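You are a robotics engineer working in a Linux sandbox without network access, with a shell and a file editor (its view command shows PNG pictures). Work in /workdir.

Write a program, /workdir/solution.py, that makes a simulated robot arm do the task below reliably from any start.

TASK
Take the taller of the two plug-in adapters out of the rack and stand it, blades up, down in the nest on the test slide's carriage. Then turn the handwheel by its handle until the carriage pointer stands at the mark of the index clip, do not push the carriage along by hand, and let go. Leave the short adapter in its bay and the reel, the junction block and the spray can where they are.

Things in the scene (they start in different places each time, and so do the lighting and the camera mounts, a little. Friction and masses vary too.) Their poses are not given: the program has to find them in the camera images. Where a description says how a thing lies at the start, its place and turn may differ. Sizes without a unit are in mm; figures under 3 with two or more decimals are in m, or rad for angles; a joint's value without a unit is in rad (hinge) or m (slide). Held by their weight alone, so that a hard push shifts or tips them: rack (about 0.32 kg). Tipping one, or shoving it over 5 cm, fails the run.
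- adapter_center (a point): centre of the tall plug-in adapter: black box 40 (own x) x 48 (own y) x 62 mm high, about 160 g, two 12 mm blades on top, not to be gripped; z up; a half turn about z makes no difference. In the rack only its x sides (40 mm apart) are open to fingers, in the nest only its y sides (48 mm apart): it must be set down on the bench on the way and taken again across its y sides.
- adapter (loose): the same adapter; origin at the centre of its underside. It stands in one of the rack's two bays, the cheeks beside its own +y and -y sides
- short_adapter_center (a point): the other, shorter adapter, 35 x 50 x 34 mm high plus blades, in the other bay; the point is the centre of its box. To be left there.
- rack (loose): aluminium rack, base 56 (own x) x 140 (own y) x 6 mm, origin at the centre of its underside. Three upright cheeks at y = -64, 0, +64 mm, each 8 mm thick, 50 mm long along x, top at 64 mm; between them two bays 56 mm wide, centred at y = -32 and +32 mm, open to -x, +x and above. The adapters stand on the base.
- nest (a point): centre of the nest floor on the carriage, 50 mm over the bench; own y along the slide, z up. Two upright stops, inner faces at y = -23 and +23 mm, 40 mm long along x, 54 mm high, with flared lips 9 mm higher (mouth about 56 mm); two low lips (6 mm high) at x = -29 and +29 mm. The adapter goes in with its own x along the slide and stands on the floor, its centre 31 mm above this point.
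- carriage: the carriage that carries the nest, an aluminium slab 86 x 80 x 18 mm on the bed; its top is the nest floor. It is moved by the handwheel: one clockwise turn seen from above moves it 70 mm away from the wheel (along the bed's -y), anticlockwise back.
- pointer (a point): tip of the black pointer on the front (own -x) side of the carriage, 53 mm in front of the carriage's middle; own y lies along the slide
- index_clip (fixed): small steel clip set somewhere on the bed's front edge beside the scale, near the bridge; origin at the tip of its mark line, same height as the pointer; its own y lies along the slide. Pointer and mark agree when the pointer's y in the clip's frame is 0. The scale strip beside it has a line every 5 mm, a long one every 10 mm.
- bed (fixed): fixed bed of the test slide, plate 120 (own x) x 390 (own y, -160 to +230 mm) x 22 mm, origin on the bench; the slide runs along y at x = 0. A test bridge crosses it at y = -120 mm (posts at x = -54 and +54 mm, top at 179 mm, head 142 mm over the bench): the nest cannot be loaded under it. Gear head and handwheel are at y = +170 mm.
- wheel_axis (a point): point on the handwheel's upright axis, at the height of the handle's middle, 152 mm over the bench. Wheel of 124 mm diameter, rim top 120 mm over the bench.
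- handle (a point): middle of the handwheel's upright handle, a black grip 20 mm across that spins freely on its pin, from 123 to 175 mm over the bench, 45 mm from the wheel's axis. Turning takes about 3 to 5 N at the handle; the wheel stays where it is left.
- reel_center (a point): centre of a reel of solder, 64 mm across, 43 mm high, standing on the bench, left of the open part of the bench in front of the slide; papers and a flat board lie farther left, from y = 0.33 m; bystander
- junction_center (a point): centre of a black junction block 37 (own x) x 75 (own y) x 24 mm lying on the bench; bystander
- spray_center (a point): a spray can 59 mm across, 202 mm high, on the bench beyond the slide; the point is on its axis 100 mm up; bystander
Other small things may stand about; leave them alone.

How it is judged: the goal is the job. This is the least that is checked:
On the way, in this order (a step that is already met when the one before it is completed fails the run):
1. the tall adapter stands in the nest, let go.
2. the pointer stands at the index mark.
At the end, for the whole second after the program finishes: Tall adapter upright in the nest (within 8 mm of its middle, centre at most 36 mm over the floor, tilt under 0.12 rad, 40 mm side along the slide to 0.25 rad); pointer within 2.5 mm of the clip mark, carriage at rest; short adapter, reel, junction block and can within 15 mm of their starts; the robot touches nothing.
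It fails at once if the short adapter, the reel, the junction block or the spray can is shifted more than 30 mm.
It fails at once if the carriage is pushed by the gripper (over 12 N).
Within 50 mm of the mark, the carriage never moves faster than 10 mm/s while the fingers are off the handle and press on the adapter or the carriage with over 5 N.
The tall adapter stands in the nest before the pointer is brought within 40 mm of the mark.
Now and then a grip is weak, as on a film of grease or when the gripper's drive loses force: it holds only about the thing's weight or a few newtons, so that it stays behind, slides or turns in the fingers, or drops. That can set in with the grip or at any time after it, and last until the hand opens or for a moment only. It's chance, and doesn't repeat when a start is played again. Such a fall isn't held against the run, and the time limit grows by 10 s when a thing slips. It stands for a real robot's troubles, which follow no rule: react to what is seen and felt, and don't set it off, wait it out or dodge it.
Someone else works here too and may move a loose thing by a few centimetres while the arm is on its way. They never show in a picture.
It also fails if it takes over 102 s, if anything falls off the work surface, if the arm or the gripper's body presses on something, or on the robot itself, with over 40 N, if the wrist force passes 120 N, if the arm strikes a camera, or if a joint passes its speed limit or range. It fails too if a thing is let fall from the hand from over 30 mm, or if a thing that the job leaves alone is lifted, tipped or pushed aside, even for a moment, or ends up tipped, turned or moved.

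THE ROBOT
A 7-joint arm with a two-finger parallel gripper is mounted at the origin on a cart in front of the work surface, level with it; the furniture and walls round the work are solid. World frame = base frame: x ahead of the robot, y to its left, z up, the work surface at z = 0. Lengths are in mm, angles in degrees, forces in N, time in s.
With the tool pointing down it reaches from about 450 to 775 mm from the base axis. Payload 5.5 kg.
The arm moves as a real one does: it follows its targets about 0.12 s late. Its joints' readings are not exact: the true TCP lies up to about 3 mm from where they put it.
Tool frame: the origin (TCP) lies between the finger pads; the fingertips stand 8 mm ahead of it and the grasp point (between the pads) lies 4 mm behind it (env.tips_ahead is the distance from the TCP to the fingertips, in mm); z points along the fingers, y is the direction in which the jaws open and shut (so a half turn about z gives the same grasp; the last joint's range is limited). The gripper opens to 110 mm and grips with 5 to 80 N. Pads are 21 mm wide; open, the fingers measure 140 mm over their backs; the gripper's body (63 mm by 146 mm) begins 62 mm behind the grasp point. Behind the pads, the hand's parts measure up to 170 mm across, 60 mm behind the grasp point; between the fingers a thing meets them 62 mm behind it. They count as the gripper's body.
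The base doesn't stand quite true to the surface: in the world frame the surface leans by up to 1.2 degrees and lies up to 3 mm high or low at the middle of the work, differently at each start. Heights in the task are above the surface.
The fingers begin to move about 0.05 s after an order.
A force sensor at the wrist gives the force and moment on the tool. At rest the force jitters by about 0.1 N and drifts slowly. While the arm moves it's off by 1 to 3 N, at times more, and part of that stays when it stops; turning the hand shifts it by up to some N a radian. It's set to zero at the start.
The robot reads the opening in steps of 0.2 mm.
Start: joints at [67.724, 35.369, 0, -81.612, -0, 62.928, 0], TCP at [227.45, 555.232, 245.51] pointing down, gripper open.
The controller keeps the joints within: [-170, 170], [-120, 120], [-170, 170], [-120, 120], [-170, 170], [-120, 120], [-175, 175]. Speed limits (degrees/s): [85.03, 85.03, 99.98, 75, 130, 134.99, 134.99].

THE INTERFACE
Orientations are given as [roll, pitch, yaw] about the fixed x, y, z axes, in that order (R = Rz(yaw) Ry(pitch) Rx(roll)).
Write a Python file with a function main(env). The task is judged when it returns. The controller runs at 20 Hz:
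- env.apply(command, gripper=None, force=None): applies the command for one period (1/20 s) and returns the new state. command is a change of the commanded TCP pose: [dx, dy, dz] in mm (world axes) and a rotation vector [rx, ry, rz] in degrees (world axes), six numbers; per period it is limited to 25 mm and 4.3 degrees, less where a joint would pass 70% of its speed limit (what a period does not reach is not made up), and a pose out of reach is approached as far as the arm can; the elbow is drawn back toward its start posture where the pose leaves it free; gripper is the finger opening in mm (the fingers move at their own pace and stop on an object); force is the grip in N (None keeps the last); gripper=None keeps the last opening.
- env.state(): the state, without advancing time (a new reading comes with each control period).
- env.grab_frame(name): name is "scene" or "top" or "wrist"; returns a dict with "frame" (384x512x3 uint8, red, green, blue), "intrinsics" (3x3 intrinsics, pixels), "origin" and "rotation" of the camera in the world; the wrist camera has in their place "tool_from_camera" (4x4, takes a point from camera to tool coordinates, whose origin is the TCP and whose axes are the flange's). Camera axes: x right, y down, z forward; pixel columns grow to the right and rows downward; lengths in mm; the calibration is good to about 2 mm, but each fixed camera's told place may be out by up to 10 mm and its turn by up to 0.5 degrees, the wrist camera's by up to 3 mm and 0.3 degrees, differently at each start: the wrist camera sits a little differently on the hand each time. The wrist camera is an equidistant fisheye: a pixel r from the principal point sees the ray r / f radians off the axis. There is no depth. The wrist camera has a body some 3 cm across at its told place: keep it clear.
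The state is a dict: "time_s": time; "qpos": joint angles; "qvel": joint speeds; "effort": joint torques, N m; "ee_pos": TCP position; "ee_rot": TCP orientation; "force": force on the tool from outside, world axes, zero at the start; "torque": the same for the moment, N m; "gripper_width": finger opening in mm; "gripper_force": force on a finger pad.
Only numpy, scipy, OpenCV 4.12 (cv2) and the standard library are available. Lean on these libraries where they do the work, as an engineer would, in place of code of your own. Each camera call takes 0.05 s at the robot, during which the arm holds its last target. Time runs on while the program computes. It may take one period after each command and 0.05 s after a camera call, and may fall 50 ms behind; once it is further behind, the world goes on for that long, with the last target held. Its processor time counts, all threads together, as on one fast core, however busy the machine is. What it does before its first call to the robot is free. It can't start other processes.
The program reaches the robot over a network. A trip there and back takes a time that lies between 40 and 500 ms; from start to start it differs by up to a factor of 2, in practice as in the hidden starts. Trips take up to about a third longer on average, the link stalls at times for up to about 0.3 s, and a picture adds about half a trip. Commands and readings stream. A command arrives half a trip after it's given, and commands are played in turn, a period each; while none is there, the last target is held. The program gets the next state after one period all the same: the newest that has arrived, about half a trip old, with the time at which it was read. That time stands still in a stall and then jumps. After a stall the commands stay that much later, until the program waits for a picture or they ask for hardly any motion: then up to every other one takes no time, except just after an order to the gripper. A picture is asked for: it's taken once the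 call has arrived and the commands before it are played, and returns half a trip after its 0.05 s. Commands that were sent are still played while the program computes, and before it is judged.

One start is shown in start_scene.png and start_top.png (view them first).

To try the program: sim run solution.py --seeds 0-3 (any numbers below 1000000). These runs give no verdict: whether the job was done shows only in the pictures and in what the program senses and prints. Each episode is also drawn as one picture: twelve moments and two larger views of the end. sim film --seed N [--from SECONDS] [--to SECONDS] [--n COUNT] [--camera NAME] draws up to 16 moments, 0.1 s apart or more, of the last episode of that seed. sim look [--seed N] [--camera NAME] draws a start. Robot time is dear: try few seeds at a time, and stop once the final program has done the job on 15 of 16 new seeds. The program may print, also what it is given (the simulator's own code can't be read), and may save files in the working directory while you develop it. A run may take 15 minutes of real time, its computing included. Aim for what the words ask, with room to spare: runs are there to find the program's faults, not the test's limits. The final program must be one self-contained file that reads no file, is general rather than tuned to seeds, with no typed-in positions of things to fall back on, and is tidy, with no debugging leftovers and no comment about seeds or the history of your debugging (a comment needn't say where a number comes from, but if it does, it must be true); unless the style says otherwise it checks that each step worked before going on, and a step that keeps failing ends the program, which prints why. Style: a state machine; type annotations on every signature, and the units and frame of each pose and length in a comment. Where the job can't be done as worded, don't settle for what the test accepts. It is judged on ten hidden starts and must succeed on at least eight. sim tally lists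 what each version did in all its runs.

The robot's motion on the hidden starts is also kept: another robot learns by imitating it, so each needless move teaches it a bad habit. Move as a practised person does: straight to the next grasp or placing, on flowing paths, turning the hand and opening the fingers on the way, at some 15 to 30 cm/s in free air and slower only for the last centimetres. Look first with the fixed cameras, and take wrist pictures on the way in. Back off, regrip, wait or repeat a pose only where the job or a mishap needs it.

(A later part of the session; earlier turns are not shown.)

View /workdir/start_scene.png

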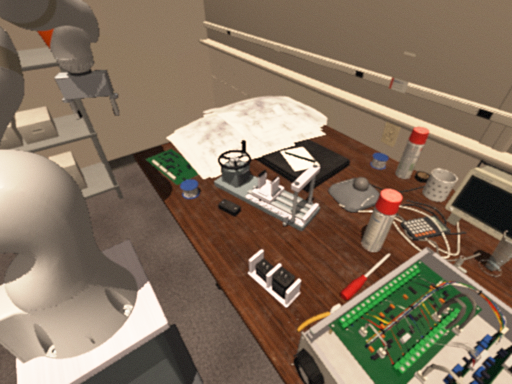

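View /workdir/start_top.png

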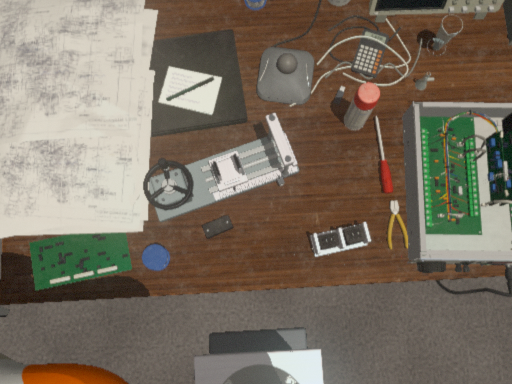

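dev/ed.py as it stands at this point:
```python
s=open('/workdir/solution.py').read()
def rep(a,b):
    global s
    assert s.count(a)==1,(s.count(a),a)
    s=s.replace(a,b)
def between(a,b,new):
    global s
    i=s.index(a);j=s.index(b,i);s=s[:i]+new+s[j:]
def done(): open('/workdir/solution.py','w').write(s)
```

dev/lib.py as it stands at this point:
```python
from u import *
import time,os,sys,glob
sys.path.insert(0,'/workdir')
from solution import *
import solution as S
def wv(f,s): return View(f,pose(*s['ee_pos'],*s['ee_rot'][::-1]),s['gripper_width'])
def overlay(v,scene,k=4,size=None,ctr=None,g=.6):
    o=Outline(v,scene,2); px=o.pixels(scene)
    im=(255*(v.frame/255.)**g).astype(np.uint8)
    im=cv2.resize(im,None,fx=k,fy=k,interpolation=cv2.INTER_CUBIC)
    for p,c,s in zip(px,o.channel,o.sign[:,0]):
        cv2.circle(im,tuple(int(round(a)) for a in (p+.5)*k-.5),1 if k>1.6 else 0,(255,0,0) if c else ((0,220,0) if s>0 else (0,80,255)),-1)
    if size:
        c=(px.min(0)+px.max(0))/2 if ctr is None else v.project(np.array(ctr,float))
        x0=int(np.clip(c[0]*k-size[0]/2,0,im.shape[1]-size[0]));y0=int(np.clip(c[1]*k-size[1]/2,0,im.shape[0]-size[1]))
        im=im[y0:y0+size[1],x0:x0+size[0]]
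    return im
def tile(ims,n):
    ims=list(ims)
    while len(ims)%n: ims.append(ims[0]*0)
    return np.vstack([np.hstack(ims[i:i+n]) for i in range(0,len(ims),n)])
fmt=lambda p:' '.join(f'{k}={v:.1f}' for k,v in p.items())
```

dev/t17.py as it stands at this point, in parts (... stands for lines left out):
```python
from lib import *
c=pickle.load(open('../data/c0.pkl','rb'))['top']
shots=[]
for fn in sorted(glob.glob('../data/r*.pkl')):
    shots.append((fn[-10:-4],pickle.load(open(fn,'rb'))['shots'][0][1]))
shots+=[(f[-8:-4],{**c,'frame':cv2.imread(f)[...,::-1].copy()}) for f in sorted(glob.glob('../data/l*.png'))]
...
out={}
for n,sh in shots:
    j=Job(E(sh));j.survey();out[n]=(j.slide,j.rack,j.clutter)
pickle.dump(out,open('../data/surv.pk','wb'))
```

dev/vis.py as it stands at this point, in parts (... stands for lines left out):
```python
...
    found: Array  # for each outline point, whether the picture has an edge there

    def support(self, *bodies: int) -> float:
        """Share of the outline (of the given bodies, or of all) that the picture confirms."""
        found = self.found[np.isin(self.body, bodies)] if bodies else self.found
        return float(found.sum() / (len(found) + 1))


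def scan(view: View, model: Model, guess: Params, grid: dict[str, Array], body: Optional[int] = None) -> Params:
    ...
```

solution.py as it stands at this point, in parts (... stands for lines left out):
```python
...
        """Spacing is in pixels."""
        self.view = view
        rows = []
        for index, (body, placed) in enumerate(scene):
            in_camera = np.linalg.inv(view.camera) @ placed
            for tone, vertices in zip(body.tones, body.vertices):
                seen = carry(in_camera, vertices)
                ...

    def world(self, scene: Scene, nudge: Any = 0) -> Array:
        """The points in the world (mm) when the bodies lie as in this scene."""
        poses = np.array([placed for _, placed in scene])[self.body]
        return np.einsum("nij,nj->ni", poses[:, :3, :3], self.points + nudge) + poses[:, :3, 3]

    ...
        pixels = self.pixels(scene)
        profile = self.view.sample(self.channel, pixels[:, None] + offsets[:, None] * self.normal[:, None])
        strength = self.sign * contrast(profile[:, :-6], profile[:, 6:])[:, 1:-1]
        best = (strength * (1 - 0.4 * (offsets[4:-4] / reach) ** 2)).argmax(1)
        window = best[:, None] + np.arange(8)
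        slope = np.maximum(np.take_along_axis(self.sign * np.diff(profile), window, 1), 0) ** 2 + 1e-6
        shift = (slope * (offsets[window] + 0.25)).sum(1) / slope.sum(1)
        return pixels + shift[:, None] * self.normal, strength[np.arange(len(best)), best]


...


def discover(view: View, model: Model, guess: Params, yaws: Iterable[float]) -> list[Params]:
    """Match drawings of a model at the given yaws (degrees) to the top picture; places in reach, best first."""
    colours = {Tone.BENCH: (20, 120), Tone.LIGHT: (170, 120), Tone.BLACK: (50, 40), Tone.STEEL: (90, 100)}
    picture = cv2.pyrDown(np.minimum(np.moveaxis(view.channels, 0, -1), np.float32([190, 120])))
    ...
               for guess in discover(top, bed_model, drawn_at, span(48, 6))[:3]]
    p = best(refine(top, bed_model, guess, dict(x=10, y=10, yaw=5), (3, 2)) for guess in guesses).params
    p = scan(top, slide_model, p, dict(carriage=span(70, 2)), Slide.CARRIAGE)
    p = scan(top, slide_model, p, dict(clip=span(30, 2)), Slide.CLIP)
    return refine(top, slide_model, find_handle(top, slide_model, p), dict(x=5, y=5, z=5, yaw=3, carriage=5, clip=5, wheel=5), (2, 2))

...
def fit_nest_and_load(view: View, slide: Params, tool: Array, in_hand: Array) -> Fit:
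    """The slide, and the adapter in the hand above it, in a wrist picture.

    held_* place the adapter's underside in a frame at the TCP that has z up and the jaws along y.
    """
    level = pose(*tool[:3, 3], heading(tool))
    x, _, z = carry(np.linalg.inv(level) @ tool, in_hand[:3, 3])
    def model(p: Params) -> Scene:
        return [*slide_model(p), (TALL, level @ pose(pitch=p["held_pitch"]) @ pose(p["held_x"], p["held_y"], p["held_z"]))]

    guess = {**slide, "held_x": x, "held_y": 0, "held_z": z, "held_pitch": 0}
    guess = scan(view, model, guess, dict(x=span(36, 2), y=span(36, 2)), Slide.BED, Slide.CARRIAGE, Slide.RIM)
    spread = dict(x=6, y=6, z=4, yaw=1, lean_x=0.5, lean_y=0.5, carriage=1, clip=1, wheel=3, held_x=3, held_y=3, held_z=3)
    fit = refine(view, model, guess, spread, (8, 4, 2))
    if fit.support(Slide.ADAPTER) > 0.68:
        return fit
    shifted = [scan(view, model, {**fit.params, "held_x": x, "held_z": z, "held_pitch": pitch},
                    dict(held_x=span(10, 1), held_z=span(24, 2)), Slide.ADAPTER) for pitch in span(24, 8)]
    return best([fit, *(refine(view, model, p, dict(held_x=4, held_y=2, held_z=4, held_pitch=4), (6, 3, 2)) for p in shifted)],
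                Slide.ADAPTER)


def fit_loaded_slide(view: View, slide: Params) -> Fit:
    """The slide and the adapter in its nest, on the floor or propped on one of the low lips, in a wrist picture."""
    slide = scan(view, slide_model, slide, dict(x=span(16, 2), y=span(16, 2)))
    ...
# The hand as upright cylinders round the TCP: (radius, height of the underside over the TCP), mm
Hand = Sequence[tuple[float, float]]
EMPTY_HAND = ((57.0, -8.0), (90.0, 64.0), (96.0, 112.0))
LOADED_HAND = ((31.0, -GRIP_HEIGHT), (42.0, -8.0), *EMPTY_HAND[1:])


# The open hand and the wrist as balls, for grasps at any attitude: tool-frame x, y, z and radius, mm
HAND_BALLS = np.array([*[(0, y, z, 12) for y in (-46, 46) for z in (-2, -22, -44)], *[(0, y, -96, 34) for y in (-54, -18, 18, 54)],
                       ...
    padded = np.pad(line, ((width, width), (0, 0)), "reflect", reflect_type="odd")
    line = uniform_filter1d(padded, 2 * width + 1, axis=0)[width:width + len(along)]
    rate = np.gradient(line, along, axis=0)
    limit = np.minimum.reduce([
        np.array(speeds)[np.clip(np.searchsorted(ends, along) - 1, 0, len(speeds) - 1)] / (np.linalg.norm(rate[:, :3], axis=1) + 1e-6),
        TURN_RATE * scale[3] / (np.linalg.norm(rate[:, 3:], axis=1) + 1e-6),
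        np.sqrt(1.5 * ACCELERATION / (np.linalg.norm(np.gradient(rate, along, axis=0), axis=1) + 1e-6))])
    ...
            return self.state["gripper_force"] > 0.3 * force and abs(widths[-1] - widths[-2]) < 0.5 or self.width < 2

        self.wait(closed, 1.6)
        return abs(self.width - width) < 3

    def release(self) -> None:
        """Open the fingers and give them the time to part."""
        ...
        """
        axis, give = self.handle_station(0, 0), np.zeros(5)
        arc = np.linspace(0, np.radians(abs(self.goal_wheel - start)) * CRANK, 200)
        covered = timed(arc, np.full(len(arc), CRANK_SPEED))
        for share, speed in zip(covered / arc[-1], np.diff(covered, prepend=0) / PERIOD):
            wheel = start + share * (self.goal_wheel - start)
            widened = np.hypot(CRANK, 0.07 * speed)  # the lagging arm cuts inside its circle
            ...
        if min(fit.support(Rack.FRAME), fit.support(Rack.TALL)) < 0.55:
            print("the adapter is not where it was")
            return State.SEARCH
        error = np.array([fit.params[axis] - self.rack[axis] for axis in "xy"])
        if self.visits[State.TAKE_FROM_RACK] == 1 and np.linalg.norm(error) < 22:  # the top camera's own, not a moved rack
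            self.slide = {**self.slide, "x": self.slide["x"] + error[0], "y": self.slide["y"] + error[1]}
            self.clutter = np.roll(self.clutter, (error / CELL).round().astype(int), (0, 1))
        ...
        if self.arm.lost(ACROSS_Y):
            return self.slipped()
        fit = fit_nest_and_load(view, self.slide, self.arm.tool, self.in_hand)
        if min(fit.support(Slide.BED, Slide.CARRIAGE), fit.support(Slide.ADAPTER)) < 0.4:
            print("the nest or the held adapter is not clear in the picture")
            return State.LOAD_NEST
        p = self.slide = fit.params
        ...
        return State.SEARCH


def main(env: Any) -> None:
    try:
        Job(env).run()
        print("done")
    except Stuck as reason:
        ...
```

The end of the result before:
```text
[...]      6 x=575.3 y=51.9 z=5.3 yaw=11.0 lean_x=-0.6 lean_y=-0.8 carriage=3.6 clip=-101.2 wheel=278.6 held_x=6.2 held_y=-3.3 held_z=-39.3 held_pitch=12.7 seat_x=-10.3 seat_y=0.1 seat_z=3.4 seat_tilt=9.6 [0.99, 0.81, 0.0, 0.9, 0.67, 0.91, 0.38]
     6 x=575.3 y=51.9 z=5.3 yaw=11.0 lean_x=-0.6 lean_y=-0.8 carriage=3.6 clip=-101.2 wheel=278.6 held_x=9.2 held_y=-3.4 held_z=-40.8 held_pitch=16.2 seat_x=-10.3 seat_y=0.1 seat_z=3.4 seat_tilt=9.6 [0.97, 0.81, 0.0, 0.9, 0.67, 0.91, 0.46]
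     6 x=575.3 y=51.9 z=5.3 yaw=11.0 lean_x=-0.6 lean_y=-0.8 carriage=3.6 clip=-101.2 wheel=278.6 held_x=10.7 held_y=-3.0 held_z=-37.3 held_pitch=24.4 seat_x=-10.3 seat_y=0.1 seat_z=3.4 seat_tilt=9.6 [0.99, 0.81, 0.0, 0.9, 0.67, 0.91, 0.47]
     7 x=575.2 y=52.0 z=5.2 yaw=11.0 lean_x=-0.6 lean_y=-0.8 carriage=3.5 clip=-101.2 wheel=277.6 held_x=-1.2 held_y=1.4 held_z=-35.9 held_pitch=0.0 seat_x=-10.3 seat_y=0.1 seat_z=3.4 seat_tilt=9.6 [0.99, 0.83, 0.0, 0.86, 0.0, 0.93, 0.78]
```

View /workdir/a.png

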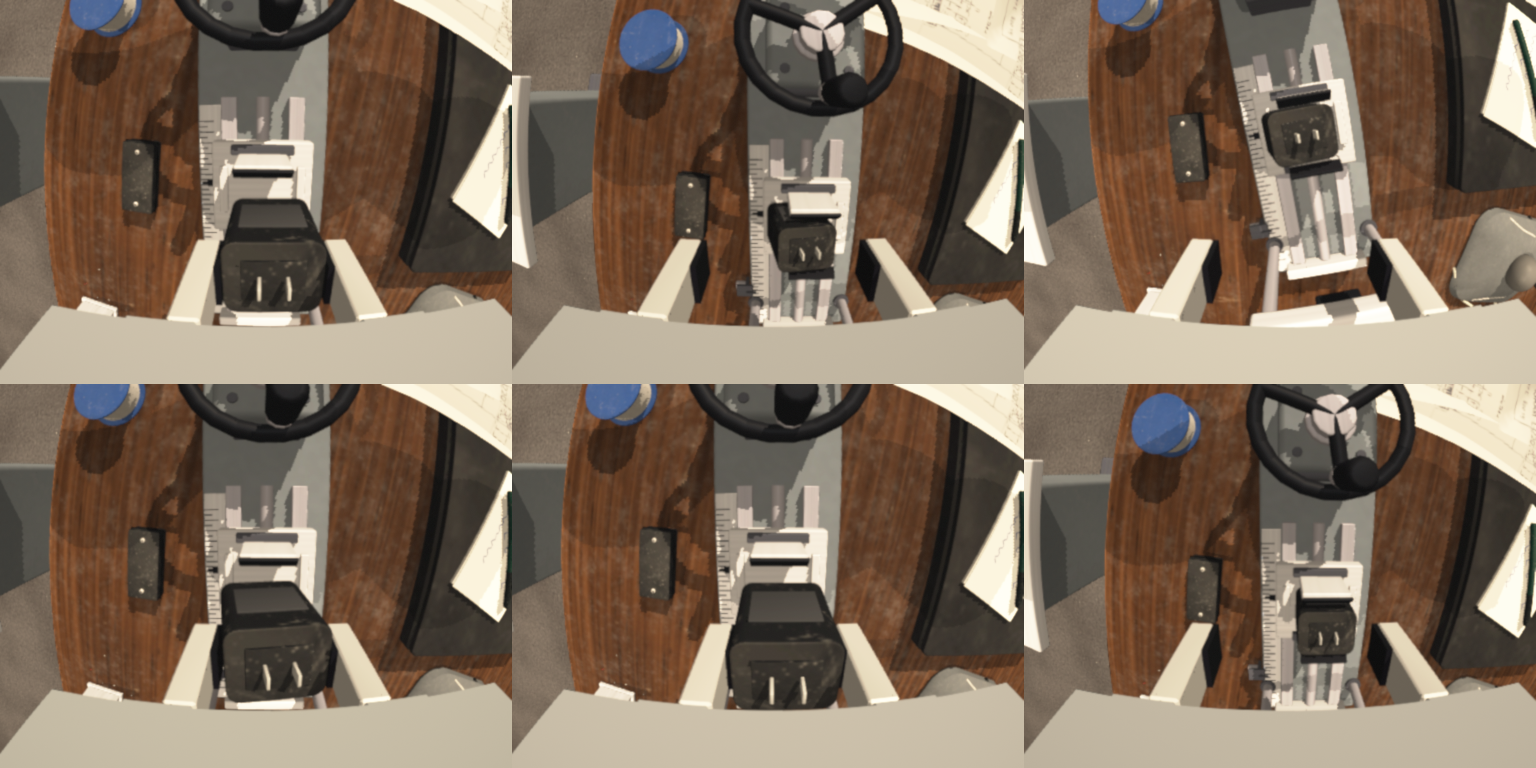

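```bash
cd /workdir/dev && python3 - <<'E'
from ed import *
rep('''    guess = {**slide, "held_x": x, "held_y": 0, "held_z": z, "held_pitch": 0}
    guess = scan(view, model, guess, dict(x=span(36, 2)''','''    as_gripped = dict(held_x=x, held_y=0, held_z=z, held_pitch=0)
    guess = scan(view, model, {**slide, **as_gripped}, dict(x=span(36, 2)''')
between('''    shifted = [scan(view, model, {**fit.params, "held_x"''','def fit_loaded_slide','''    turned = [scan(view, model, {**fit.params, "held_x": x, "held_z": z, "held_pitch": pitch},
                   dict(held_x=span(10, 1), held_z=span(24, 2)), Slide.ADAPTER) for pitch in span(24, 8)]
    spread = dict(held_x=4, held_y=2, held_z=4, held_pitch=4)
    fit = best([fit, *(refine(view, model, p, spread, (6, 3, 2)) for p in turned)], Slide.ADAPTER)
    if fit.support(Slide.ADAPTER) < 0.55:
        fit.params.update(as_gripped)
    return fit


''')
rep('''    held_* place the adapter's underside in a frame at the TCP that has z up and the jaws along y.
''','''    held_* place the adapter's underside (mm, degrees) in a frame at the TCP that has z up and the jaws along y.
    It may have slid or turned in the fingers; unless the picture shows how it lies, it counts as lying as gripped.
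''')
rep('''        if min(fit.support(Slide.BED, Slide.CARRIAGE), fit.support(Slide.ADAPTER)) < 0.4:
            print("the nest or the held adapter is not clear in the picture")''','''        if fit.support(Slide.BED, Slide.CARRIAGE) < 0.4:
            print("the nest is not clear in the picture")''')
rep('''        return abs(self.width - width) < 3
''','''        return not self.lost(width)
''')
done()
E
python3 - <<'E'
from lib import *
for fn in sorted(glob.glob('../data/r*.pkl'),key=os.path.getmtime):
    L=pickle.load(open(fn,'rb'));S_=L['shots']
    F=[x for x in L['fits'] if 'held_x' in x[1] and abs(S_[x[0]][2]['gripper_width']-48)<1]
    if not F: continue
    p=F[0][1];k=F[0][0];s=S_[k][2];v=wv(*S_[k][1:]);tool=pose(*s['ee_pos'],*s['ee_rot'][::-1]);f=fit_nest_and_load(v,p,tool,pose(0,0,38))
    print(fn[-10:-4],k,[round(float(f.params['held_'+a]),1) for a in ('x','y','z','pitch')],'%.2f %.2f'%(f.support(6),f.support(0,1)))
E
cd ..; awk 'length>130{print FILENAME":"FNR": "length}' solution.py; python3 -m pyflakes solution.py 2>&1 | head; wc -l solution.py
```

```text
286039 3 [-0.9, 2.0, -39.5, 0.0] 0.98 0.95
256860 3 [-0.6, 0.9, -40.3, 0.4] 0.66 0.94
303453 3 [2.7, -0.7, -39.3, 0.0] 0.93 0.97
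299705 3 [-0.7, 1.3, -39.7, 0.0] 0.97 0.95
265152 3 [0.7, 1.3, -37.0, 0.0] 0.84 0.87
267684 3 [-0.6, -0.1, -37.8, 0.0] 0.83 0.95
285383 3 [0.3, 2.2, -31.2, 0.0] 0.82 0.96
259596 3 [-1.3, 1.9, -34.5, 0.0] 0.87 0.97
267693 3 [1.5, 0.1, -33.0, 0.0] 0.99 0.96
291358 3 [2.2, -0.5, -30.5, 0.0] 0.87 0.93
278275 3 [0.5, 2.5, -33.3, 0.0] 0.94 0.92
242898 3 [0.3, 0.8, -40.3, 0.0] 0.82 0.96
245390 3 [2.5, 1.8, -39.9, 0.0] 0.98 0.95
299065 3 [0.3, 2.6, -38.5, 0.0] 0.99 0.96
247003 3 [0.3, 1.8, -40.1, 0.0] 0.84 0.97
257948 3 [2.7, 0.7, -42.1, 0.0] 0.97 0.96
259787 3 [0.4, -1.7, -44.3, 0.0] 0.90 0.98
294199 3 [0.3, 3.2, -44.2, 0.0] 0.98 0.94
231219 4 [-1.0, 1.2, -39.8, 0.0] 0.75 0.88
300035 3 [0.9, 2.6, -38.9, 0.0] 0.97 0.97
253228 3 [1.7, 1.5, -41.9, 0.0] 0.98 0.94
291469 3 [0.3, -0.3, -36.7, 0.0] 0.90 0.98
271284 6 [-0.9, 0.5, -40.7, 0.0] 0.94 0.94
307063 4 [0.3, 1.4, -40.8, 0.0] 0.87 0.93
255417 3 [2.3, 1.5, -46.5, 0.0] 0.96 0.86
solution.py:165: 133
solution.py:460: 134
solution.py:466: 134
solution.py:562: 138
solution.py:637: 131
solution.py:740: 136
solution.py:762: 135
solution.py:877: 132
solution.py:1126: 134
1225 solution.py
```

```bash
cd /workdir && awk 'length>120{print FNR": "$0}' solution.py; python3 - <<'E'
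import ast,re
s=open('solution.py').read();t=ast.parse(s)
names=set()
for n in t.body:
    if isinstance(n,(ast.FunctionDef,ast.ClassDef)): names.add(n.name)
    elif isinstance(n,ast.Assign):
        for x in n.targets: names|={y.id for y in ast.walk(x) if isinstance(y,ast.Name)}
    elif isinstance(n,(ast.Import,ast.ImportFrom)): names|={a.asname or a.name for a in n.names}
print('unused',[n for n in names if len(re.findall(r'\b'+n+r'\b',s))<2])
for n in ast.walk(t):
    if isinstance(n,ast.FunctionDef):
        A=n.args.args+n.args.kwonlyargs+([n.args.vararg] if n.args.vararg else [])
        if n.returns is None or any(a.annotation is None and a.arg!='self' for a in A): print('unannotated',n.name)
        if not ast.get_docstring(n): print('nodoc',n.name,n.lineno)
E
```

```text
78:     return np.array([[x[i] + (2 * i - 1) * rounding * (np.cos(a) - 1), y[j] + (2 * j - 1) * rounding * (np.sin(a) - 1), h]
157:                 *[(Tone.BLACK, carry(pose(y=side * 26.8, z=107.8, roll=-side * 30), box((-20, 20), (-1.6, 1.6), (-5.2, 5.2))))
161: CLIP = Body((Tone.STEEL, box((-78, -58), (-7.5, 7.5), (16.5, 29.6))), (Tone.STEEL, box((-79, -64), (-5.5, 5.5), (12, 16.5))))
165: SPOKES = Body(*[(Tone.BLACK, carry(pose(z=114, yaw=a, pitch=90), post(0, 0, (5.8, 16), (5.8, 54), sides=8))) for a in (0, 120, 240)])
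186:     """The tall adapter on the bench, centred on x, y: standing, or tipped (90) toward its yaw onto an x (0) or y (90) side."""
245:             self.hand = [(PALM, tool), (FINGER, tool @ pose(y=opening / 2)), (FINGER, tool @ pose(y=-opening / 2, yaw=180))]
327:         behind = np.where(np.isfinite(nearest), np.concatenate([body.tones for body, _ in bodies])[ranges.argmin(0)], Tone.BENCH)
365:         """Share of the outline (of the given bodies, or of all) that the picture confirms, with doubt more points unconfirmed."""
418:     in_reach = ((places[..., 0] > REACH[0] - 110) & (np.hypot(places[..., 0], places[..., 1]) < REACH[1])).astype(np.uint8)
453:     drawn_at = dict(x=np.mean(REACH), y=0, z=0, yaw=0, lean_x=0, lean_y=0, carriage=0, clip=-95, wheel=0, across=0, along=0)
460:     return refine(top, slide_model, find_handle(top, slide_model, p), dict(x=5, y=5, z=5, yaw=3, carriage=5, clip=5, wheel=5), (2, 2))
466:     return choose_spoke(view, model, best((refine(view, model, guess, dict(wheel=5), (3,)) for guess in turned), Slide.SPOKES).params)
477:     drawn_at = dict(x=REACH[0], y=0, z=0, yaw=0, lean_x=0, lean_y=0, tall_x=0, tall_y=0, tall_yaw=0, short_x=0, short_y=0)
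481:     return best(refine(top, rack_model, scan(top, rack_model, guess, near), dict(x=5, y=5, yaw=5, tall_x=2, short_x=2), (2, 2))
504:         return [*slide_model(p), (TALL, level @ pose(pitch=p["held_pitch"]) @ pose(p["held_x"], p["held_y"], p["held_z"]))]
507:     guess = scan(view, model, {**slide, **as_gripped}, dict(x=span(36, 2), y=span(36, 2)), Slide.BED, Slide.CARRIAGE, Slide.RIM)
508:     spread = dict(x=6, y=6, z=4, yaw=1, lean_x=0.5, lean_y=0.5, carriage=1, clip=1, wheel=3, held_x=3, held_y=3, held_z=3)
562:     guess = scan(top, loaded_slide_model, {**slide, "carriage": slide["clip"]}, dict(carriage=span(15, 1)), Slide.CARRIAGE, Slide.ADAPTER)
594:     things, bulky = (cv2.morphologyEx(strange, cv2.MORPH_OPEN, cv2.getStructuringElement(cv2.MORPH_ELLIPSE, (cells, cells)))
601:     """The adapter, standing or lying on the bench (at world z = bench, mm), where a wrist picture shows a new black thing."""
608:     attitudes = [(0, 0, yaw) for yaw in range(0, 180, 30)] + [(90, side, yaw) for side in (0, 90) for yaw in range(0, 360, 30)]
637: HAND_BALLS = np.array([*[(0, y, z, 12) for y in (-46, 46) for z in (-2, -22, -44)], *[(0, y, -96, 34) for y in (-54, -18, 18, 54)],
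669:     room = np.min([KDTree(tops[tops[:, 2] > GRIP_HEIGHT + low - 6, :2]).query(spots)[0] - wide for wide, low in EMPTY_HAND]
674:     choice = np.argmin(way + 150 * behind_bridge + 8 * cramped + 6 * np.maximum(22 - room, 0) + 40 * np.maximum(10 - room, 0))
694:     """Station near a free spot (world x, y) at which the hand, laid well over, stands a lying adapter nearly upright."""
708:     """Of the two hand yaws (degrees) that give the same grasp, the one nearer the preferred that the last joint allows."""
740:         tool[:3, :3] = Rotation.from_rotvec(np.array([-wrist[1], wrist[0], 0]) / radius * lack / TOOL_LENGTH).as_matrix() @ tool[:3, :3]
745:     """One station per period along legs of (station, speed in mm/s), corners rounded over blend (mm), from rest to rest."""
762:         np.array(speeds)[np.clip(np.searchsorted(ends, along) - 1, 0, len(speeds) - 1)] / (np.linalg.norm(rate[:, :3], axis=1) + 1e-6),
773:     squared = np.minimum(np.minimum.accumulate(squared - ramp) + ramp, np.minimum.accumulate((squared + ramp)[::-1])[::-1] - ramp)
835:         """A wrist picture, taken as the arm comes to rest. Also takes over its pose if the controller cut a move short."""
877:         """Carry a thing of this width (mm) along the legs and down until it lands, about at the station rest; false if it slips."""
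963:         return station(place, hand_yaw(heading(self.adapter) + (90 if width == ACROSS_X else 0), place, self.slide["yaw"] - 90))
992:             give[:3] += PERIOD * np.array([*(0.18 * (force[:2] @ spoke) * spoke), 0.03 * force[2]])  # gains in mm/s per N
1003:             self.arm.move([(raised(self.arm.at, 20 - self.arm.at[2]), CREEP / 2)], lambda: landed() or self.arm.width < 3)
1035:         if self.visits[State.TAKE_FROM_RACK] == 1 and np.linalg.norm(error) < 22:  # the top camera's own, not a moved rack
1089:         if not self.arm.move([(lifted, 2 * NEAR), *self.way(lifted, over, LOADED_HAND)], lambda: self.arm.lost(ACROSS_Y)):
1126:         gap = 0.75 * ruled + 0.25 * from_top if abs(ruled - from_top) < 4 else np.median([ruled, from_top, p["carriage"] - p["clip"]])
1195:         """Grip the lying adapter from above, lay the hand over until the adapter is nearly upright, and stand it down."""
unused ['main']
nodoc main 1220
nodoc __init__ 110
nodoc shifted 449
nodoc model 503
nodoc __init__ 787
nodoc __init__ 915
nodoc misses 399
nodoc at_rest 836
nodoc closed 855
nodoc lost_or_landed 881
```

```bash
cd /workdir/dev && cp ../solution.py before_tidy.py && python3 - <<'E'
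from ed import *
rep('''    return np.array([[x[i] + (2 * i - 1) * rounding * (np.cos(a) - 1), y[j] + (2 * j - 1) * rounding * (np.sin(a) - 1), h]
                     for i in (0, 1) for j in (0, 1) for a in arc for h in z])''','''    insets = rounding * (1 - np.column_stack([np.cos(arc), np.sin(arc)]))
    return np.array([[x[i] - (2 * i - 1) * dx, y[j] - (2 * j - 1) * dy, h]
                     for i in (0, 1) for j in (0, 1) for dx, dy in insets for h in z])''')
rep('''                *[(Tone.BLACK, carry(pose(y=side * 26.8, z=107.8, roll=-side * 30), box((-20, 20), (-1.6, 1.6), (-5.2, 5.2))))
                  for side in (-1, 1)],''','''                *[(Tone.BLACK, carry(pose(y=side * 26.8, z=107.8, roll=-side * 30),
                                     box((-20, 20), (-1.6, 1.6), (-5.2, 5.2)))) for side in (-1, 1)],''')
rep('''(16.5, 29.6))), (Tone.STEEL''','''(16.5, 29.6))),
            (Tone.STEEL''')
rep('''sides=8))) for a in (0, 120, 240)])''','''sides=8)))
                for a in (0, 120, 240)])''')
rep('''    """The tall adapter on the bench, centred on x, y: standing, or tipped (90) toward its yaw onto an x (0) or y (90) side."""''',
'''    """The tall adapter on the bench, centred on x, y (mm, world).

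    It stands, or is tipped (90) toward its yaw onto an x side (side 0) or a y side (side 90).
    """''')
rep('''(FINGER, tool @ pose(y=opening / 2)), (FINGER''','''(FINGER, tool @ pose(y=opening / 2)),
                         (FINGER''')
rep('''        behind = np.where(np.isfinite(nearest), np.concatenate([body.tones for body, _ in bodies])[ranges.argmin(0)], Tone.BENCH)''',
'''        tones = np.concatenate([body.tones for body, _ in bodies])
        behind = np.where(np.isfinite(nearest), tones[ranges.argmin(0)], Tone.BENCH)''')
rep('''        """Share of the outline (of the given bodies, or of all) that the picture confirms, with doubt more points unconfirmed."""''',
'''        """Share of the outline (of the given bodies, or of all) that the picture confirms.

        Doubt is a number of unconfirmed points that is added, so that a barely visible outline counts for little.
        """''')
rep('''    in_reach = ((places[..., 0] > REACH[0] - 110) & (np.hypot(places[..., 0], places[..., 1]) < REACH[1])).astype(np.uint8)''',
'''    in_reach = np.uint8((places[..., 0] > REACH[0] - 110) & (np.hypot(places[..., 0], places[..., 1]) < REACH[1]))''')
rep('''    """Match drawings of a model at the given yaws (degrees) to the top picture; places in reach, best first."""''',
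'''    """Search all of the top picture that is in reach for a model at the given yaws (degrees); best places first.

    The place in the guess only sets the perspective in which the model is drawn.
    """''')
rep('''lean_x=0, lean_y=0, carriage=0, clip=-95, wheel=0, across=0, along=0)''','''lean_x=0, lean_y=0,
                    carriage=0, clip=-100, wheel=0, across=0, along=0)''')
rep('dict(clip=span(30, 2))','dict(clip=span(34, 2))')
rep('''    return refine(top, slide_model, find_handle(top, slide_model, p), dict(x=5, y=5, z=5, yaw=3, carriage=5, clip=5, wheel=5), (2, 2))''',
'''    p = find_handle(top, slide_model, p)
    return refine(top, slide_model, p, dict(x=5, y=5, z=5, yaw=3, carriage=5, clip=5, wheel=5), (2, 2))''')
rep('''    return choose_spoke(view, model, best((refine(view, model, guess, dict(wheel=5), (3,)) for guess in turned), Slide.SPOKES).params)''',
'''    spokes = best((refine(view, model, guess, dict(wheel=5), (3,)) for guess in turned), Slide.SPOKES)
    return choose_spoke(view, model, spokes.params)''')
rep('''lean_x=0, lean_y=0, tall_x=0,''','''lean_x=0, lean_y=0,
                    tall_x=0,''')
rep('''    return best(refine(top, rack_model, scan(top, rack_model, guess, near), dict(x=5, y=5, yaw=5, tall_x=2, short_x=2), (2, 2))
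                for guess in guesses)''','''    spread = dict(x=5, y=5, yaw=5, tall_x=2, short_x=2)
    return best(refine(top, rack_model, scan(top, rack_model, guess, near), spread, (2, 2)) for guess in guesses)''')
rep('''        return [*slide_model(p), (TALL, level @ pose(pitch=p["held_pitch"]) @ pose(p["held_x"], p["held_y"], p["held_z"]))]''',
'''        held = pose(pitch=p["held_pitch"]) @ pose(p["held_x"], p["held_y"], p["held_z"])
        return [*slide_model(p), (TALL, level @ held)]''')
rep('''dict(x=span(36, 2), y=span(36, 2)), Slide.BED''','''dict(x=span(36, 2), y=span(36, 2)),
                 Slide.BED''')
rep('''clip=1, wheel=3, held_x=3''','''clip=1, wheel=3,
                  held_x=3''')
rep('''dict(carriage=span(15, 1)), Slide.CARRIAGE''','''dict(carriage=span(15, 1)),
                 Slide.CARRIAGE''')
rep('''    things, bulky = (cv2.morphologyEx(strange, cv2.MORPH_OPEN, cv2.getStructuringElement(cv2.MORPH_ELLIPSE, (cells, cells)))
                     for cells in (3, 7))''','''    discs = (cv2.getStructuringElement(cv2.MORPH_ELLIPSE, (cells, cells)) for cells in (3, 7))
    things, bulky = (cv2.morphologyEx(strange, cv2.MORPH_OPEN, disc) for disc in discs)''')
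rep('''"""The adapter, standing or lying on the bench (at world z = bench, mm), where a wrist picture shows a new black thing."""''',
'''"""The adapter, standing or lying on the bench (world z, mm), where a wrist picture shows a new black thing."""''')
rep('''    attitudes = [(0, 0, yaw) for yaw in range(0, 180, 30)] + [(90, side, yaw) for side in (0, 90) for yaw in range(0, 360, 30)]''',
'''    attitudes = [*product([0], [0], range(0, 180, 30)), *product([90], [0, 90], range(0, 360, 30))]''')
rep('''for z in (-2, -22, -44)], *[''','''for z in (-2, -22, -44)],
                       *[''')
rep('''    room = np.min([KDTree(tops[tops[:, 2] > GRIP_HEIGHT + low - 6, :2]).query(spots)[0] - wide for wide, low in EMPTY_HAND]
                  + [KDTree(tops[:, :2]).query(spots)[0] - LOADED_HAND[0][0]], axis=0)''','''    room = np.min([KDTree(tops[tops[:, 2] > GRIP_HEIGHT + low - 6, :2]).query(spots)[0] - wide
                   for wide, low in (LOADED_HAND[0], *EMPTY_HAND)], axis=0)''')
rep('''    choice = np.argmin(way + 150 * behind_bridge + 8 * cramped + 6 * np.maximum(22 - room, 0) + 40 * np.maximum(10 - room, 0))''',
'''    crowded = 6 * np.maximum(22 - room, 0) + 40 * np.maximum(10 - room, 0)
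    choice = np.argmin(way + 150 * behind_bridge + 8 * cramped + crowded)''')
rep('''"""Station near a free spot (world x, y) at which the hand, laid well over, stands a lying adapter nearly upright."""''',
'''"""Station near a free spot (world x, y, mm) at which the laid-over hand holds a lying adapter nearly upright."""''')
rep('''"""Of the two hand yaws (degrees) that give the same grasp, the one nearer the preferred that the last joint allows."""''',
'''"""The hand's yaw (degrees) for the same grasp that is nearest the preferred and that the last joint allows."""''')
rep('''        tool[:3, :3] = Rotation.from_rotvec(np.array([-wrist[1], wrist[0], 0]) / radius * lack / TOOL_LENGTH).as_matrix() @ tool[:3, :3]''',
'''        lean = Rotation.from_rotvec(np.array([-wrist[1], wrist[0], 0]) / radius * lack / TOOL_LENGTH)
        tool[:3, :3] = lean.as_matrix() @ tool[:3, :3]''')
rep('''"""One station per period along legs of (station, speed in mm/s), corners rounded over blend (mm), from rest to rest."""''',
'''"""One station per period along the legs, from rest to rest, with the corners rounded over blend (mm)."""''')
rep('''    limit = np.minimum.reduce([
        np.array(speeds)[np.clip(np.searchsorted(ends, along) - 1, 0, len(speeds) - 1)] / (''','''    leg = np.clip(np.searchsorted(ends, along) - 1, 0, len(speeds) - 1)
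    limit = np.minimum.reduce([
        np.array(speeds)[leg] / (''')
rep('''    squared = np.minimum(np.minimum.accumulate(squared - ramp) + ramp, np.minimum''','''    squared = np.minimum(np.minimum.accumulate(squared - ramp) + ramp,
                         np.minimum''')
rep('''"""A wrist picture, taken as the arm comes to rest. Also takes over its pose if the controller cut a move short."""''',
'''"""A wrist picture, taken as the arm comes to rest. Takes over its pose if the controller cut a move short."""''')
rep('''"""Carry a thing of this width (mm) along the legs and down until it lands, about at the station rest; false if it slips."""''',
'''"""Carry a thing this wide (mm) along the legs and down until it lands, near rest; false if it slips."""''')
rep('''        return station(place, hand_yaw(heading(self.adapter) + (90 if width == ACROSS_X else 0), place, self.slide["yaw"] - 90))''',
'''        yaw = heading(self.adapter) + (90 if width == ACROSS_X else 0)
        return station(place, hand_yaw(yaw, place, self.slide["yaw"] - 90))''')
rep('''0.03 * force[2]])  # gains in mm/s per N''','''0.03 * force[2]])  # mm/s per N''')
rep('''            self.arm.move([(raised(self.arm.at, 20 - self.arm.at[2]), CREEP / 2)], lambda: landed() or self.arm.width < 3)''',
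'''            down = raised(self.arm.at, 20 - self.arm.at[2])
            self.arm.move([(down, CREEP / 2)], lambda: landed() or self.arm.width < 3)''')
rep('''        if self.visits[State.TAKE_FROM_RACK] == 1 and np.linalg.norm(error) < 22:  # the top camera's own, not a moved rack
''','''        if self.visits[State.TAKE_FROM_RACK] == 1 and np.linalg.norm(error) < 22:  # too little for a moved rack
''')
rep('''        error = np.array([fit.params[axis] - self.rack[axis] for axis in "xy"])
''','''        error = np.array([fit.params[axis] - self.rack[axis] for axis in "xy"])  # of the top camera; mm, world
''')
rep('''        if not self.arm.move([(lifted, 2 * NEAR), *self.way(lifted, over, LOADED_HAND)], lambda: self.arm.lost(ACROSS_Y)):''',
'''        legs = [(lifted, 2 * NEAR), *self.way(lifted, over, LOADED_HAND)]
        if not self.arm.move(legs, lambda: self.arm.lost(ACROSS_Y)):''')
rep('''        gap = 0.75 * ruled + 0.25 * from_top if abs(ruled - from_top) < 4 else np.median([ruled, from_top, p["carriage"] - p["clip"]])''',
'''        if abs(ruled - from_top) < 4:
            gap = 0.75 * ruled + 0.25 * from_top
        else:
            gap = np.median([ruled, from_top, p["carriage"] - p["clip"]])''')
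rep('''"""Grip the lying adapter from above, lay the hand over until the adapter is nearly upright, and stand it down."""''',
'''"""Grip the lying adapter from above, lay the hand over until it is nearly upright, and stand it down."""''')
rep('''def main(env: Any) -> None:
''','''def main(env: Any) -> None:
    """Do the job, or print why it cannot go on."""
''')
rep('''EMPTY_HAND[1:])


#''','''EMPTY_HAND[1:])

#''')
rep('''for index, (body, placed) in enumerate(scene):
            in_camera = np.linalg.inv(view.camera) @ placed''','''for index, (body, at) in enumerate(scene):
            in_camera = np.linalg.inv(view.camera) @ at''')
rep('np.array([placed for _, placed in scene])','np.array([at for _, at in scene])')
rep('''        best = (strength * (1 - 0.4 * (offsets[4:-4] / reach) ** 2)).argmax(1)
        window = best[:, None]''','''        peak = (strength * (1 - 0.4 * (offsets[4:-4] / reach) ** 2)).argmax(1)
        window = peak[:, None]''')
rep('strength[np.arange(len(best)), best]','strength[np.arange(len(peak)), peak]')
rep('''        covered = timed(arc, np.full(len(arc), CRANK_SPEED))
        for share, speed in zip(covered / arc[-1], np.diff(covered, prepend=0) / PERIOD):''','''        progress = timed(arc, np.full(len(arc), CRANK_SPEED))
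        for share, speed in zip(progress / arc[-1], np.diff(progress, prepend=0) / PERIOD):''')
done()
E
cd ..; awk 'length>120{print FNR": "$0}' solution.py; cd dev; cp ../data/surv.pk ../data/surv0.pk; python3 t17.py; python3 - <<'E'
from lib import *
import before_tidy as B
a=pickle.load(open('../data/surv0.pk','rb'));b=pickle.load(open('../data/surv.pk','rb'))
print('clip range',min(v[0]['clip'] for v in b.values()),max(v[0]['clip'] for v in b.values()))
for n in a:
    d=max(abs(a[n][i][k]-b[n][i][k]) for i in (0,1) for k in a[n][i])
    s,r,c=b[n];rk,A,sh=rack_model(r);tops=obstacle_tops(c,[*slide_model(s),rk,sh]);args=(tops,placed(s),A[1][:3,3],carry(placed(s),[0,0,0]))
    if d>0.6 or (choose_spot(*args)!=B.choose_spot(*args)).any(): print(n,d,a[n][0]['clip'],s['clip'])
print(np.allclose(TALL.vertices[0],B.TALL.vertices[0]))
E
sed -n '/^class Job/,$p' ../solution.py
```

```text
clip range -121.52025154280665 -88.19849513116931
True
class Job:
    """The state machine. Each state is the method of its name, which returns the next state."""

    def __init__(self, env: Any) -> None:
        self.env = env
        self.arm = Arm(env)
        self.visits: Counter[State] = Counter()
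        self.rack: Params = {}  # world frame, as last seen
        self.slide: Params = {}  # world frame, as last seen
        self.slide_from_top: Params = {}  # world frame, as the top camera saw it at the start
        self.clutter = np.zeros(GRID.shape[:2])  # mm high, on the bench map
        self.adapter = np.eye(4)  # world pose in which the adapter was last seen or left
        self.in_hand = np.eye(4)  # pose of the held adapter in the tool frame
        self.jaw_offset = 0.0  # mm along the bed's x by which the wrist camera misplaces the middle of the jaws
        self.goal_wheel = 0.0  # degrees: the wheel's bearing, turns included, that puts the pointer at the mark

    def run(self) -> None:
        """Step through the states until the job is done."""
        state = State.SURVEY
        while state is not State.DONE:
            self.visits[state] += 1
            if self.visits[state] > ATTEMPTS:
                raise Stuck(f"{state.name} keeps failing")
            print(f"{self.arm.state['time_s']:5.1f} s  {state.name}")
            state = getattr(self, state.name.lower())()

    def fixtures(self) -> Scene:
        """The slide, the rack and the short adapter."""
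        rack, _, short = rack_model(self.rack)
        return [*slide_model(self.slide), rack, short]

    def tops(self) -> Array:
        """World points (mm) on top of everything but the tall adapter."""
        return obstacle_tops(self.clutter, self.fixtures())

    def way(self, start: Array, goal: Array, hand: Hand = EMPTY_HAND) -> Legs:
        """Legs through free air between two stations."""
        return [(at, FAST) for at in route(start, goal, self.tops(), hand)]

    def on_slide(self, x: float, y: float, z: float) -> Array:
        """The station at a point (mm) of the bed's frame, jaws across the slide and the camera toward the wheel."""
        return station(carry(placed(self.slide), [x, y, z]), self.slide["yaw"] - 90)

    def handle_station(self, wheel: float, radius: float = CRANK) -> Array:
        """The station at handle height, at a bearing (degrees) and radius (mm) from the wheel's axis."""
        x, y = radius * np.cos(np.radians(wheel)), radius * np.sin(np.radians(wheel))
        return self.on_slide(x - self.jaw_offset, WHEEL_Y + y, HANDLE_HEIGHT)

    def grasp_station(self, width: float) -> Array:
        """The station that grips the standing adapter across the sides that are this far (mm) apart."""
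        place = carry(self.adapter, [0, 0, GRIP_HEIGHT])
        yaw = heading(self.adapter) + (90 if width == ACROSS_X else 0)
        return station(place, hand_yaw(yaw, place, self.slide["yaw"] - 90))

    def grasp(self, legs: Legs, width: float) -> bool:
        """Go in along the legs and grip the adapter, this wide (mm); on a bump or another width, let go."""
        if self.arm.move(legs, self.arm.pushed(10)) and self.arm.close(width, FIRM):
            self.in_hand = np.linalg.inv(self.arm.tool) @ self.adapter
            self.in_hand[1, 3] = 0  # the jaws centre it
            return True
        print("the grasp missed")
        self.arm.release()
        return False

    def lead_handle(self, start: float, free: Array) -> float:
        """Turn the held handle from a bearing to the goal, and return the bearing reached (degrees).

        The circle gives way to the force along the crank, counted from the reading free (N).
        """
        axis, give = self.handle_station(0, 0), np.zeros(5)
        arc = np.linspace(0, np.radians(abs(self.goal_wheel - start)) * CRANK, 200)
        progress = timed(arc, np.full(len(arc), CRANK_SPEED))
        for share, speed in zip(progress / arc[-1], np.diff(progress, prepend=0) / PERIOD):
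            wheel = start + share * (self.goal_wheel - start)
            widened = np.hypot(CRANK, 0.07 * speed)  # the lagging arm cuts inside its circle
            self.arm.step(self.handle_station(wheel, widened) + give)
            force = self.arm.state["force"] - free
            if self.arm.lost(HANDLE_WIDTH) or np.linalg.norm(force) > 45:
                print("the handle slipped or jammed")
                return wheel
            spoke = (self.arm.state["ee_pos"] - axis[:3])[:2] / CRANK
            give[:3] += PERIOD * np.array([*(0.18 * (force[:2] @ spoke) * spoke), 0.03 * force[2]])  # mm/s per N
        self.arm.pause(0.1)
        return self.goal_wheel

    def slipped(self) -> State:
        """The adapter is no longer properly in the hand: open the hand, and decide where to look for it."""
        print("the adapter slipped")
        where = self.arm.tool[:3, 3]
        if not self.arm.wait(lambda: self.arm.width < 3, 0.8):  # caught by a corner or a blade: it must not fall
            self.arm.grip = SOFT
            landed = self.arm.pushed(3)
            down = raised(self.arm.at, 20 - self.arm.at[2])
            self.arm.move([(down, CREEP / 2)], lambda: landed() or self.arm.width < 3)
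        self.arm.release()
        self.adapter = pose(*where[:2])
        if np.linalg.norm(where[:2] - rack_model(self.rack)[Rack.TALL][1][:2, 3]) < 26:
            self.arm.move([(raised(self.arm.at, max(GRIP_HEIGHT + 6 + OVER_RACK - self.arm.at[2], 0)), FAST)])
            return State.TAKE_FROM_RACK
        if np.linalg.norm(where[:2] - self.on_slide(0, self.slide["carriage"], NEST_FLOOR)[:2]) < 10:
            return State.READ_SLIDE
        return State.SEARCH

    def survey(self) -> State:
        """Find everything with the top camera."""
        top = View(self.env.grab_frame("top"))
        slide, rack = find_slide(top), find_rack(top)
        if min(slide.support(), rack.support()) < 0.45:
            print("the slide or the rack is not to be seen")
            return State.SURVEY
        self.slide_from_top = slide.params
        self.slide, self.rack = {**slide.params, "z": 0}, rack.params
        self.clutter = find_clutter(top, slide_model(slide.params) + rack_model(self.rack), placed(self.slide))
        return State.TAKE_FROM_RACK

    def take_from_rack(self) -> State:
        """Look at the rack from just above it and grip the tall adapter across its x sides."""
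        self.adapter = rack_model(self.rack)[Rack.TALL][1]
        grip, _ = sidestep(self.grasp_station(ACROSS_X), self.tops())
        self.arm.move(self.way(self.arm.at, raised(grip, OVER_RACK)))
        fit = fit_rack(self.arm.look(), self.rack)
        if min(fit.support(Rack.FRAME), fit.support(Rack.TALL)) < 0.55:
            print("the adapter is not where it was")
            return State.SEARCH
        error = np.array([fit.params[axis] - self.rack[axis] for axis in "xy"])  # of the top camera; mm, world
        if self.visits[State.TAKE_FROM_RACK] == 1 and np.linalg.norm(error) < 22:  # too little for a moved rack
            self.slide = {**self.slide, "x": self.slide["x"] + error[0], "y": self.slide["y"] + error[1]}
            self.clutter = np.roll(self.clutter, (error / CELL).round().astype(int), (0, 1))
        self.rack = fit.params
        self.adapter = rack_model(self.rack)[Rack.TALL][1]
        grip, shift = sidestep(self.grasp_station(ACROSS_X), self.tops())
        legs, opening = descent(grip, OVER_RACK - 8), ACROSS_X + 2 * shift + 14
        if opening > OPEN:  # the fingers' backs have to be under the bridge's beam before they open this wide
            self.arm.move([legs[0], (raised(grip, 36), FAST)])
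            self.arm.pause(0.1)
            self.arm.opening, self.arm.grip = opening, SOFT
            self.arm.pause(0.15)
            legs = [(grip, NEAR)]
        if self.grasp(legs, ACROSS_X):
            return State.SET_DOWN
        self.arm.move([(raised(self.arm.at, grip[2] + OVER_RACK - self.arm.at[2]), FAST)])
        return State.TAKE_FROM_RACK

    def set_down(self) -> State:
        """Stand the adapter on the bench as it has to stand in the nest, and turn the open hand round it."""
        nest = self.on_slide(0, self.slide["carriage"], NEST_FLOOR)
        spot = choose_spot(self.tops(), placed(self.slide), self.arm.at, nest)
        rest = station([*spot, self.rack["z"] + GRIP_HEIGHT], nest[3] - 90)
        clear = raised(self.arm.at, max(self.rack["z"] + GRIP_HEIGHT + 6 + OVER_RACK - self.arm.at[2], 20))
        legs = [(raised(self.arm.at, 20), 2 * NEAR), (clear, FAST), *self.way(clear, raised(rest, 30), LOADED_HAND)]
        if not self.arm.touch_down(legs, rest, ACROSS_X):
            return self.slipped()
        if np.linalg.norm(self.arm.at[:3] - rest[:3]) > 32:
            print("the adapter met something on its way")
            self.arm.grip = FIRM
            return State.SET_DOWN
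        left = self.arm.command @ self.in_hand
        self.adapter = pose(*left[:2, 3], self.rack["z"], heading(left))
        turned = station([*left[:2, 3], max(self.arm.tool[2, 3], rest[2] - 2)], nest[3])
        self.arm.release()
        return State.REGRIP if self.arm.move([(turned, NEAR)], self.arm.pushed(20)) else State.SEARCH

    def regrip(self) -> State:
        """See that the adapter stands between the fingers and grip it across its y sides."""
        x, y, z = self.adapter[:3, 3]
        guess = dict(x=x, y=y, z=z, yaw=heading(self.adapter), lean_x=0, lean_y=0, tipped=0, side=0)
        fit = fit_adapter(self.arm.look(), guess, 14)
        if fit.support() < 0.45:
            print("the adapter is not where it was")
            return State.SEARCH
        self.adapter = placed(fit.params)
        grip = self.grasp_station(ACROSS_Y)
        there = np.all(np.abs(grip - self.arm.at) < [6, 6, 6, 6, 1])
        return State.LOAD_NEST if self.grasp([] if there else [(grip, NEAR)], ACROSS_Y) else State.SEARCH

    def load_nest(self) -> State:
        """Carry the adapter over the nest, see how both lie, lower it in and let go."""
        lifted = raised(self.arm.at, 20)
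        over = self.on_slide(0, self.slide["carriage"], NEST_MOUTH + GRIP_HEIGHT + 18)
        legs = [(lifted, 2 * NEAR), *self.way(lifted, over, LOADED_HAND)]
        if not self.arm.move(legs, lambda: self.arm.lost(ACROSS_Y)):
            return self.slipped()
        view = self.arm.look()
        if self.arm.lost(ACROSS_Y):
            return self.slipped()
        fit = fit_nest_and_load(view, self.slide, self.arm.tool, self.in_hand)
        if fit.support(Slide.BED, Slide.CARRIAGE) < 0.4:
            print("the nest is not clear in the picture")
            return State.LOAD_NEST
        p = self.slide = fit.params
        self.jaw_offset = p["held_y"]
        rest = self.on_slide(-self.jaw_offset, p["carriage"] + p["held_x"], NEST_FLOOR - p["held_z"])
        rest[4] = -p["held_pitch"] if abs(p["held_pitch"]) > 4 else 0
        if not self.arm.touch_down([(raised(rest, NEST_MOUTH - NEST_FLOOR + 12), FAST)], rest, ACROSS_Y):
            return self.slipped()
        if self.arm.at[2] - rest[2] > 22:
            print("the adapter caught on the nest")
            self.arm.grip = FIRM
            return State.LOAD_NEST
        self.arm.release()
        return State.READ_SLIDE

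    def read_slide(self) -> State:
        """On the way up to the handle, see that the adapter is seated and how far the pointer is from the mark."""
        clear = raised(self.arm.at, max(NEST_MOUTH + 22 - self.arm.at[2], 0))
        self.arm.move([(clear, FAST), *self.way(clear, self.on_slide(-30, 40, 195))])
        view = self.arm.look()
        fit = fit_loaded_slide(view, self.slide)
        self.adapter = loaded_slide_model(fit.params)[Slide.ADAPTER][1]
        if fit.support(Slide.ADAPTER) < 0.55:
            print("the adapter is not in the nest")
            return State.SEARCH
        p = self.slide = choose_spoke(view, loaded_slide_model, fit.params)
        if not seated(p):
            print("the adapter is not seated")
            return State.PICK_UP
        ruled, from_top = read_gap(view, p), self.slide_from_top["carriage"] - self.slide_from_top["clip"]
        if abs(ruled - from_top) < 4:
            gap = 0.75 * ruled + 0.25 * from_top
        else:
            gap = np.median([ruled, from_top, p["carriage"] - p["clip"]])
        self.goal_wheel = p["wheel"] - gap / LEAD * 360
        return State.CRANK

    def crank(self) -> State:
        """Grip the handle, lead it round until the pointer is due at the mark, and let go."""
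        start = wheel = self.slide["wheel"]
        self.arm.opening = 56.0
        if self.arm.move(descent(self.handle_station(start), 48), self.arm.pushed(10)):
            free = np.array(self.arm.state["force"])
            if self.arm.close(HANDLE_WIDTH, FIRM):
                wheel = self.lead_handle(start, free)
        self.slide = wound(self.slide, wheel)
        self.arm.release()
        self.arm.move([(raised(self.arm.at, self.handle_station(wheel)[2] + 50 - self.arm.at[2]), FAST)])
        return State.CHECK_MARK

    def check_mark(self) -> State:
        """See that the wheel has come round as far as it should, and that the top camera agrees about the carriage."""
        view = self.arm.look()
        fit = refine(view, slide_model, find_handle(view, slide_model, self.slide), dict(x=3, y=3, z=3, wheel=5))
        if fit.support(Slide.SPOKES, Slide.HANDLE) < 0.4:
            print("the handle is not to be seen")
            self.arm.move([(self.on_slide(0, WHEEL_Y - 50, 230), FAST)])
            return State.CHECK_MARK
        self.slide = {**fit.params, "wheel": self.slide["wheel"]}
        self.slide = wound(self.slide, nearest_turn(fit.params["wheel"], self.slide["wheel"], 360))
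        if abs(self.slide["wheel"] - self.goal_wheel) / 360 * LEAD > MARK_TOLERANCE:
            return State.CRANK
        gap = gap_from_top(View(self.env.grab_frame("top")), {**self.slide, **self.slide_from_top})
        if gap is not None and abs(gap) > 7:
            self.goal_wheel = self.slide["wheel"] - gap / LEAD * 360
            return State.CRANK
        return State.DONE

    def search(self) -> State:
        """Look down on where the adapter was last, a little further along the bench each time this fails."""
        aside = (-50, -50, 70, -170, -50, 70)[self.visits[State.SEARCH] - 1]  # mm along the world's y
        place = self.adapter[:2, 3] + [0, aside]
        place *= max(1, (REACH[0] - 20) / np.linalg.norm(place))
        clear = raised(self.arm.at, max(130 - self.arm.at[2], 0))
        self.arm.move([(clear, FAST), *self.way(clear, station([*place, 200], hand_yaw(-90, place, -90)))])
        view = self.arm.look()
        rack = fit_rack(view, self.rack)
        if rack.support(Rack.FRAME) > 0.6 and rack.body.size > 150:
            self.rack = rack.params
            if rack.support(Rack.TALL) > 0.65:
                return State.TAKE_FROM_RACK
        nest = fit_loaded_slide(view, self.slide)
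        if nest.support(Slide.ADAPTER) > 0.65:
            self.adapter = loaded_slide_model(nest.params)[Slide.ADAPTER][1]
            return State.READ_SLIDE if seated(nest.params) else State.PICK_UP
        fit = find_dropped(view, self.fixtures(), self.clutter, self.rack["z"])
        if fit.support() < 0.6:
            print("the adapter is not to be seen")
            return State.SEARCH
        self.adapter = adapter_model(fit.params)[0][1]
        return State.STAND_UP if fit.params["tipped"] else State.PICK_UP

    def pick_up(self) -> State:
        """Grip the standing adapter: across its y sides if the fingers have room there, else across its x sides."""
        for width, then in ((ACROSS_Y, State.LOAD_NEST), (ACROSS_X, State.SET_DOWN)):
            grip = self.grasp_station(width)
            if room_at(grip, self.tops()) > 0:
                self.arm.move(self.way(self.arm.at, raised(grip, 55)))
                return then if self.grasp(descent(grip), width) else State.SEARCH
        raise Stuck("the fingers have no room round the adapter")

    def stand_up(self) -> State:
        """Grip the lying adapter from above, lay the hand over until it is nearly upright, and stand it down."""
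        width = ACROSS_Y if abs(self.adapter[2, 0]) > 0.5 else ACROSS_X
        place = carry(self.adapter, [0, 0, 33])
        base_ward = np.degrees(np.arctan2(-self.adapter[1, 2], -self.adapter[0, 2]))
        grip = station(place, nearest_turn(base_ward, np.degrees(np.arctan2(place[1], place[0])) - 180, 360))
        tops = self.tops()
        if room_at(grip, tops) < 0:
            raise Stuck("the fingers have no room round the lying adapter")
        rest = choose_tilt(tops, choose_spot(tops, placed(self.slide), grip, grip))
        self.arm.move(self.way(self.arm.at, raised(grip, 70)))
        if not self.grasp(descent(grip), width):
            return State.SEARCH
        shell = carry(tool_pose(rest) @ self.in_hand, TALL.vertices[0])
        rest = raised(rest, self.rack["z"] - shell[:, 2].min())
        clear, level = raised(grip, 90), station([*rest[:2], 130], rest[3])
        legs = [(clear, FAST), *self.way(clear, level, LOADED_HAND), (raised(rest, 60), NEAR)]
        if not (self.arm.move(legs, lambda: self.arm.lost(width)) and self.arm.touch_down([], rest, width)):
            return self.slipped()
        self.arm.release()
        self.arm.pause(0.3)
        self.arm.move([(raised(rest, 80), 2 * NEAR), (raised(level, 60), FAST)])
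        self.adapter = pose(*rest[:2])
        return State.SEARCH


def main(env: Any) -> None:
    """Do the job, or print why it cannot go on."""
    try:
        Job(env).run()
        print("done")
    except Stuck as reason:
        print(f"stopped: {reason}")
```

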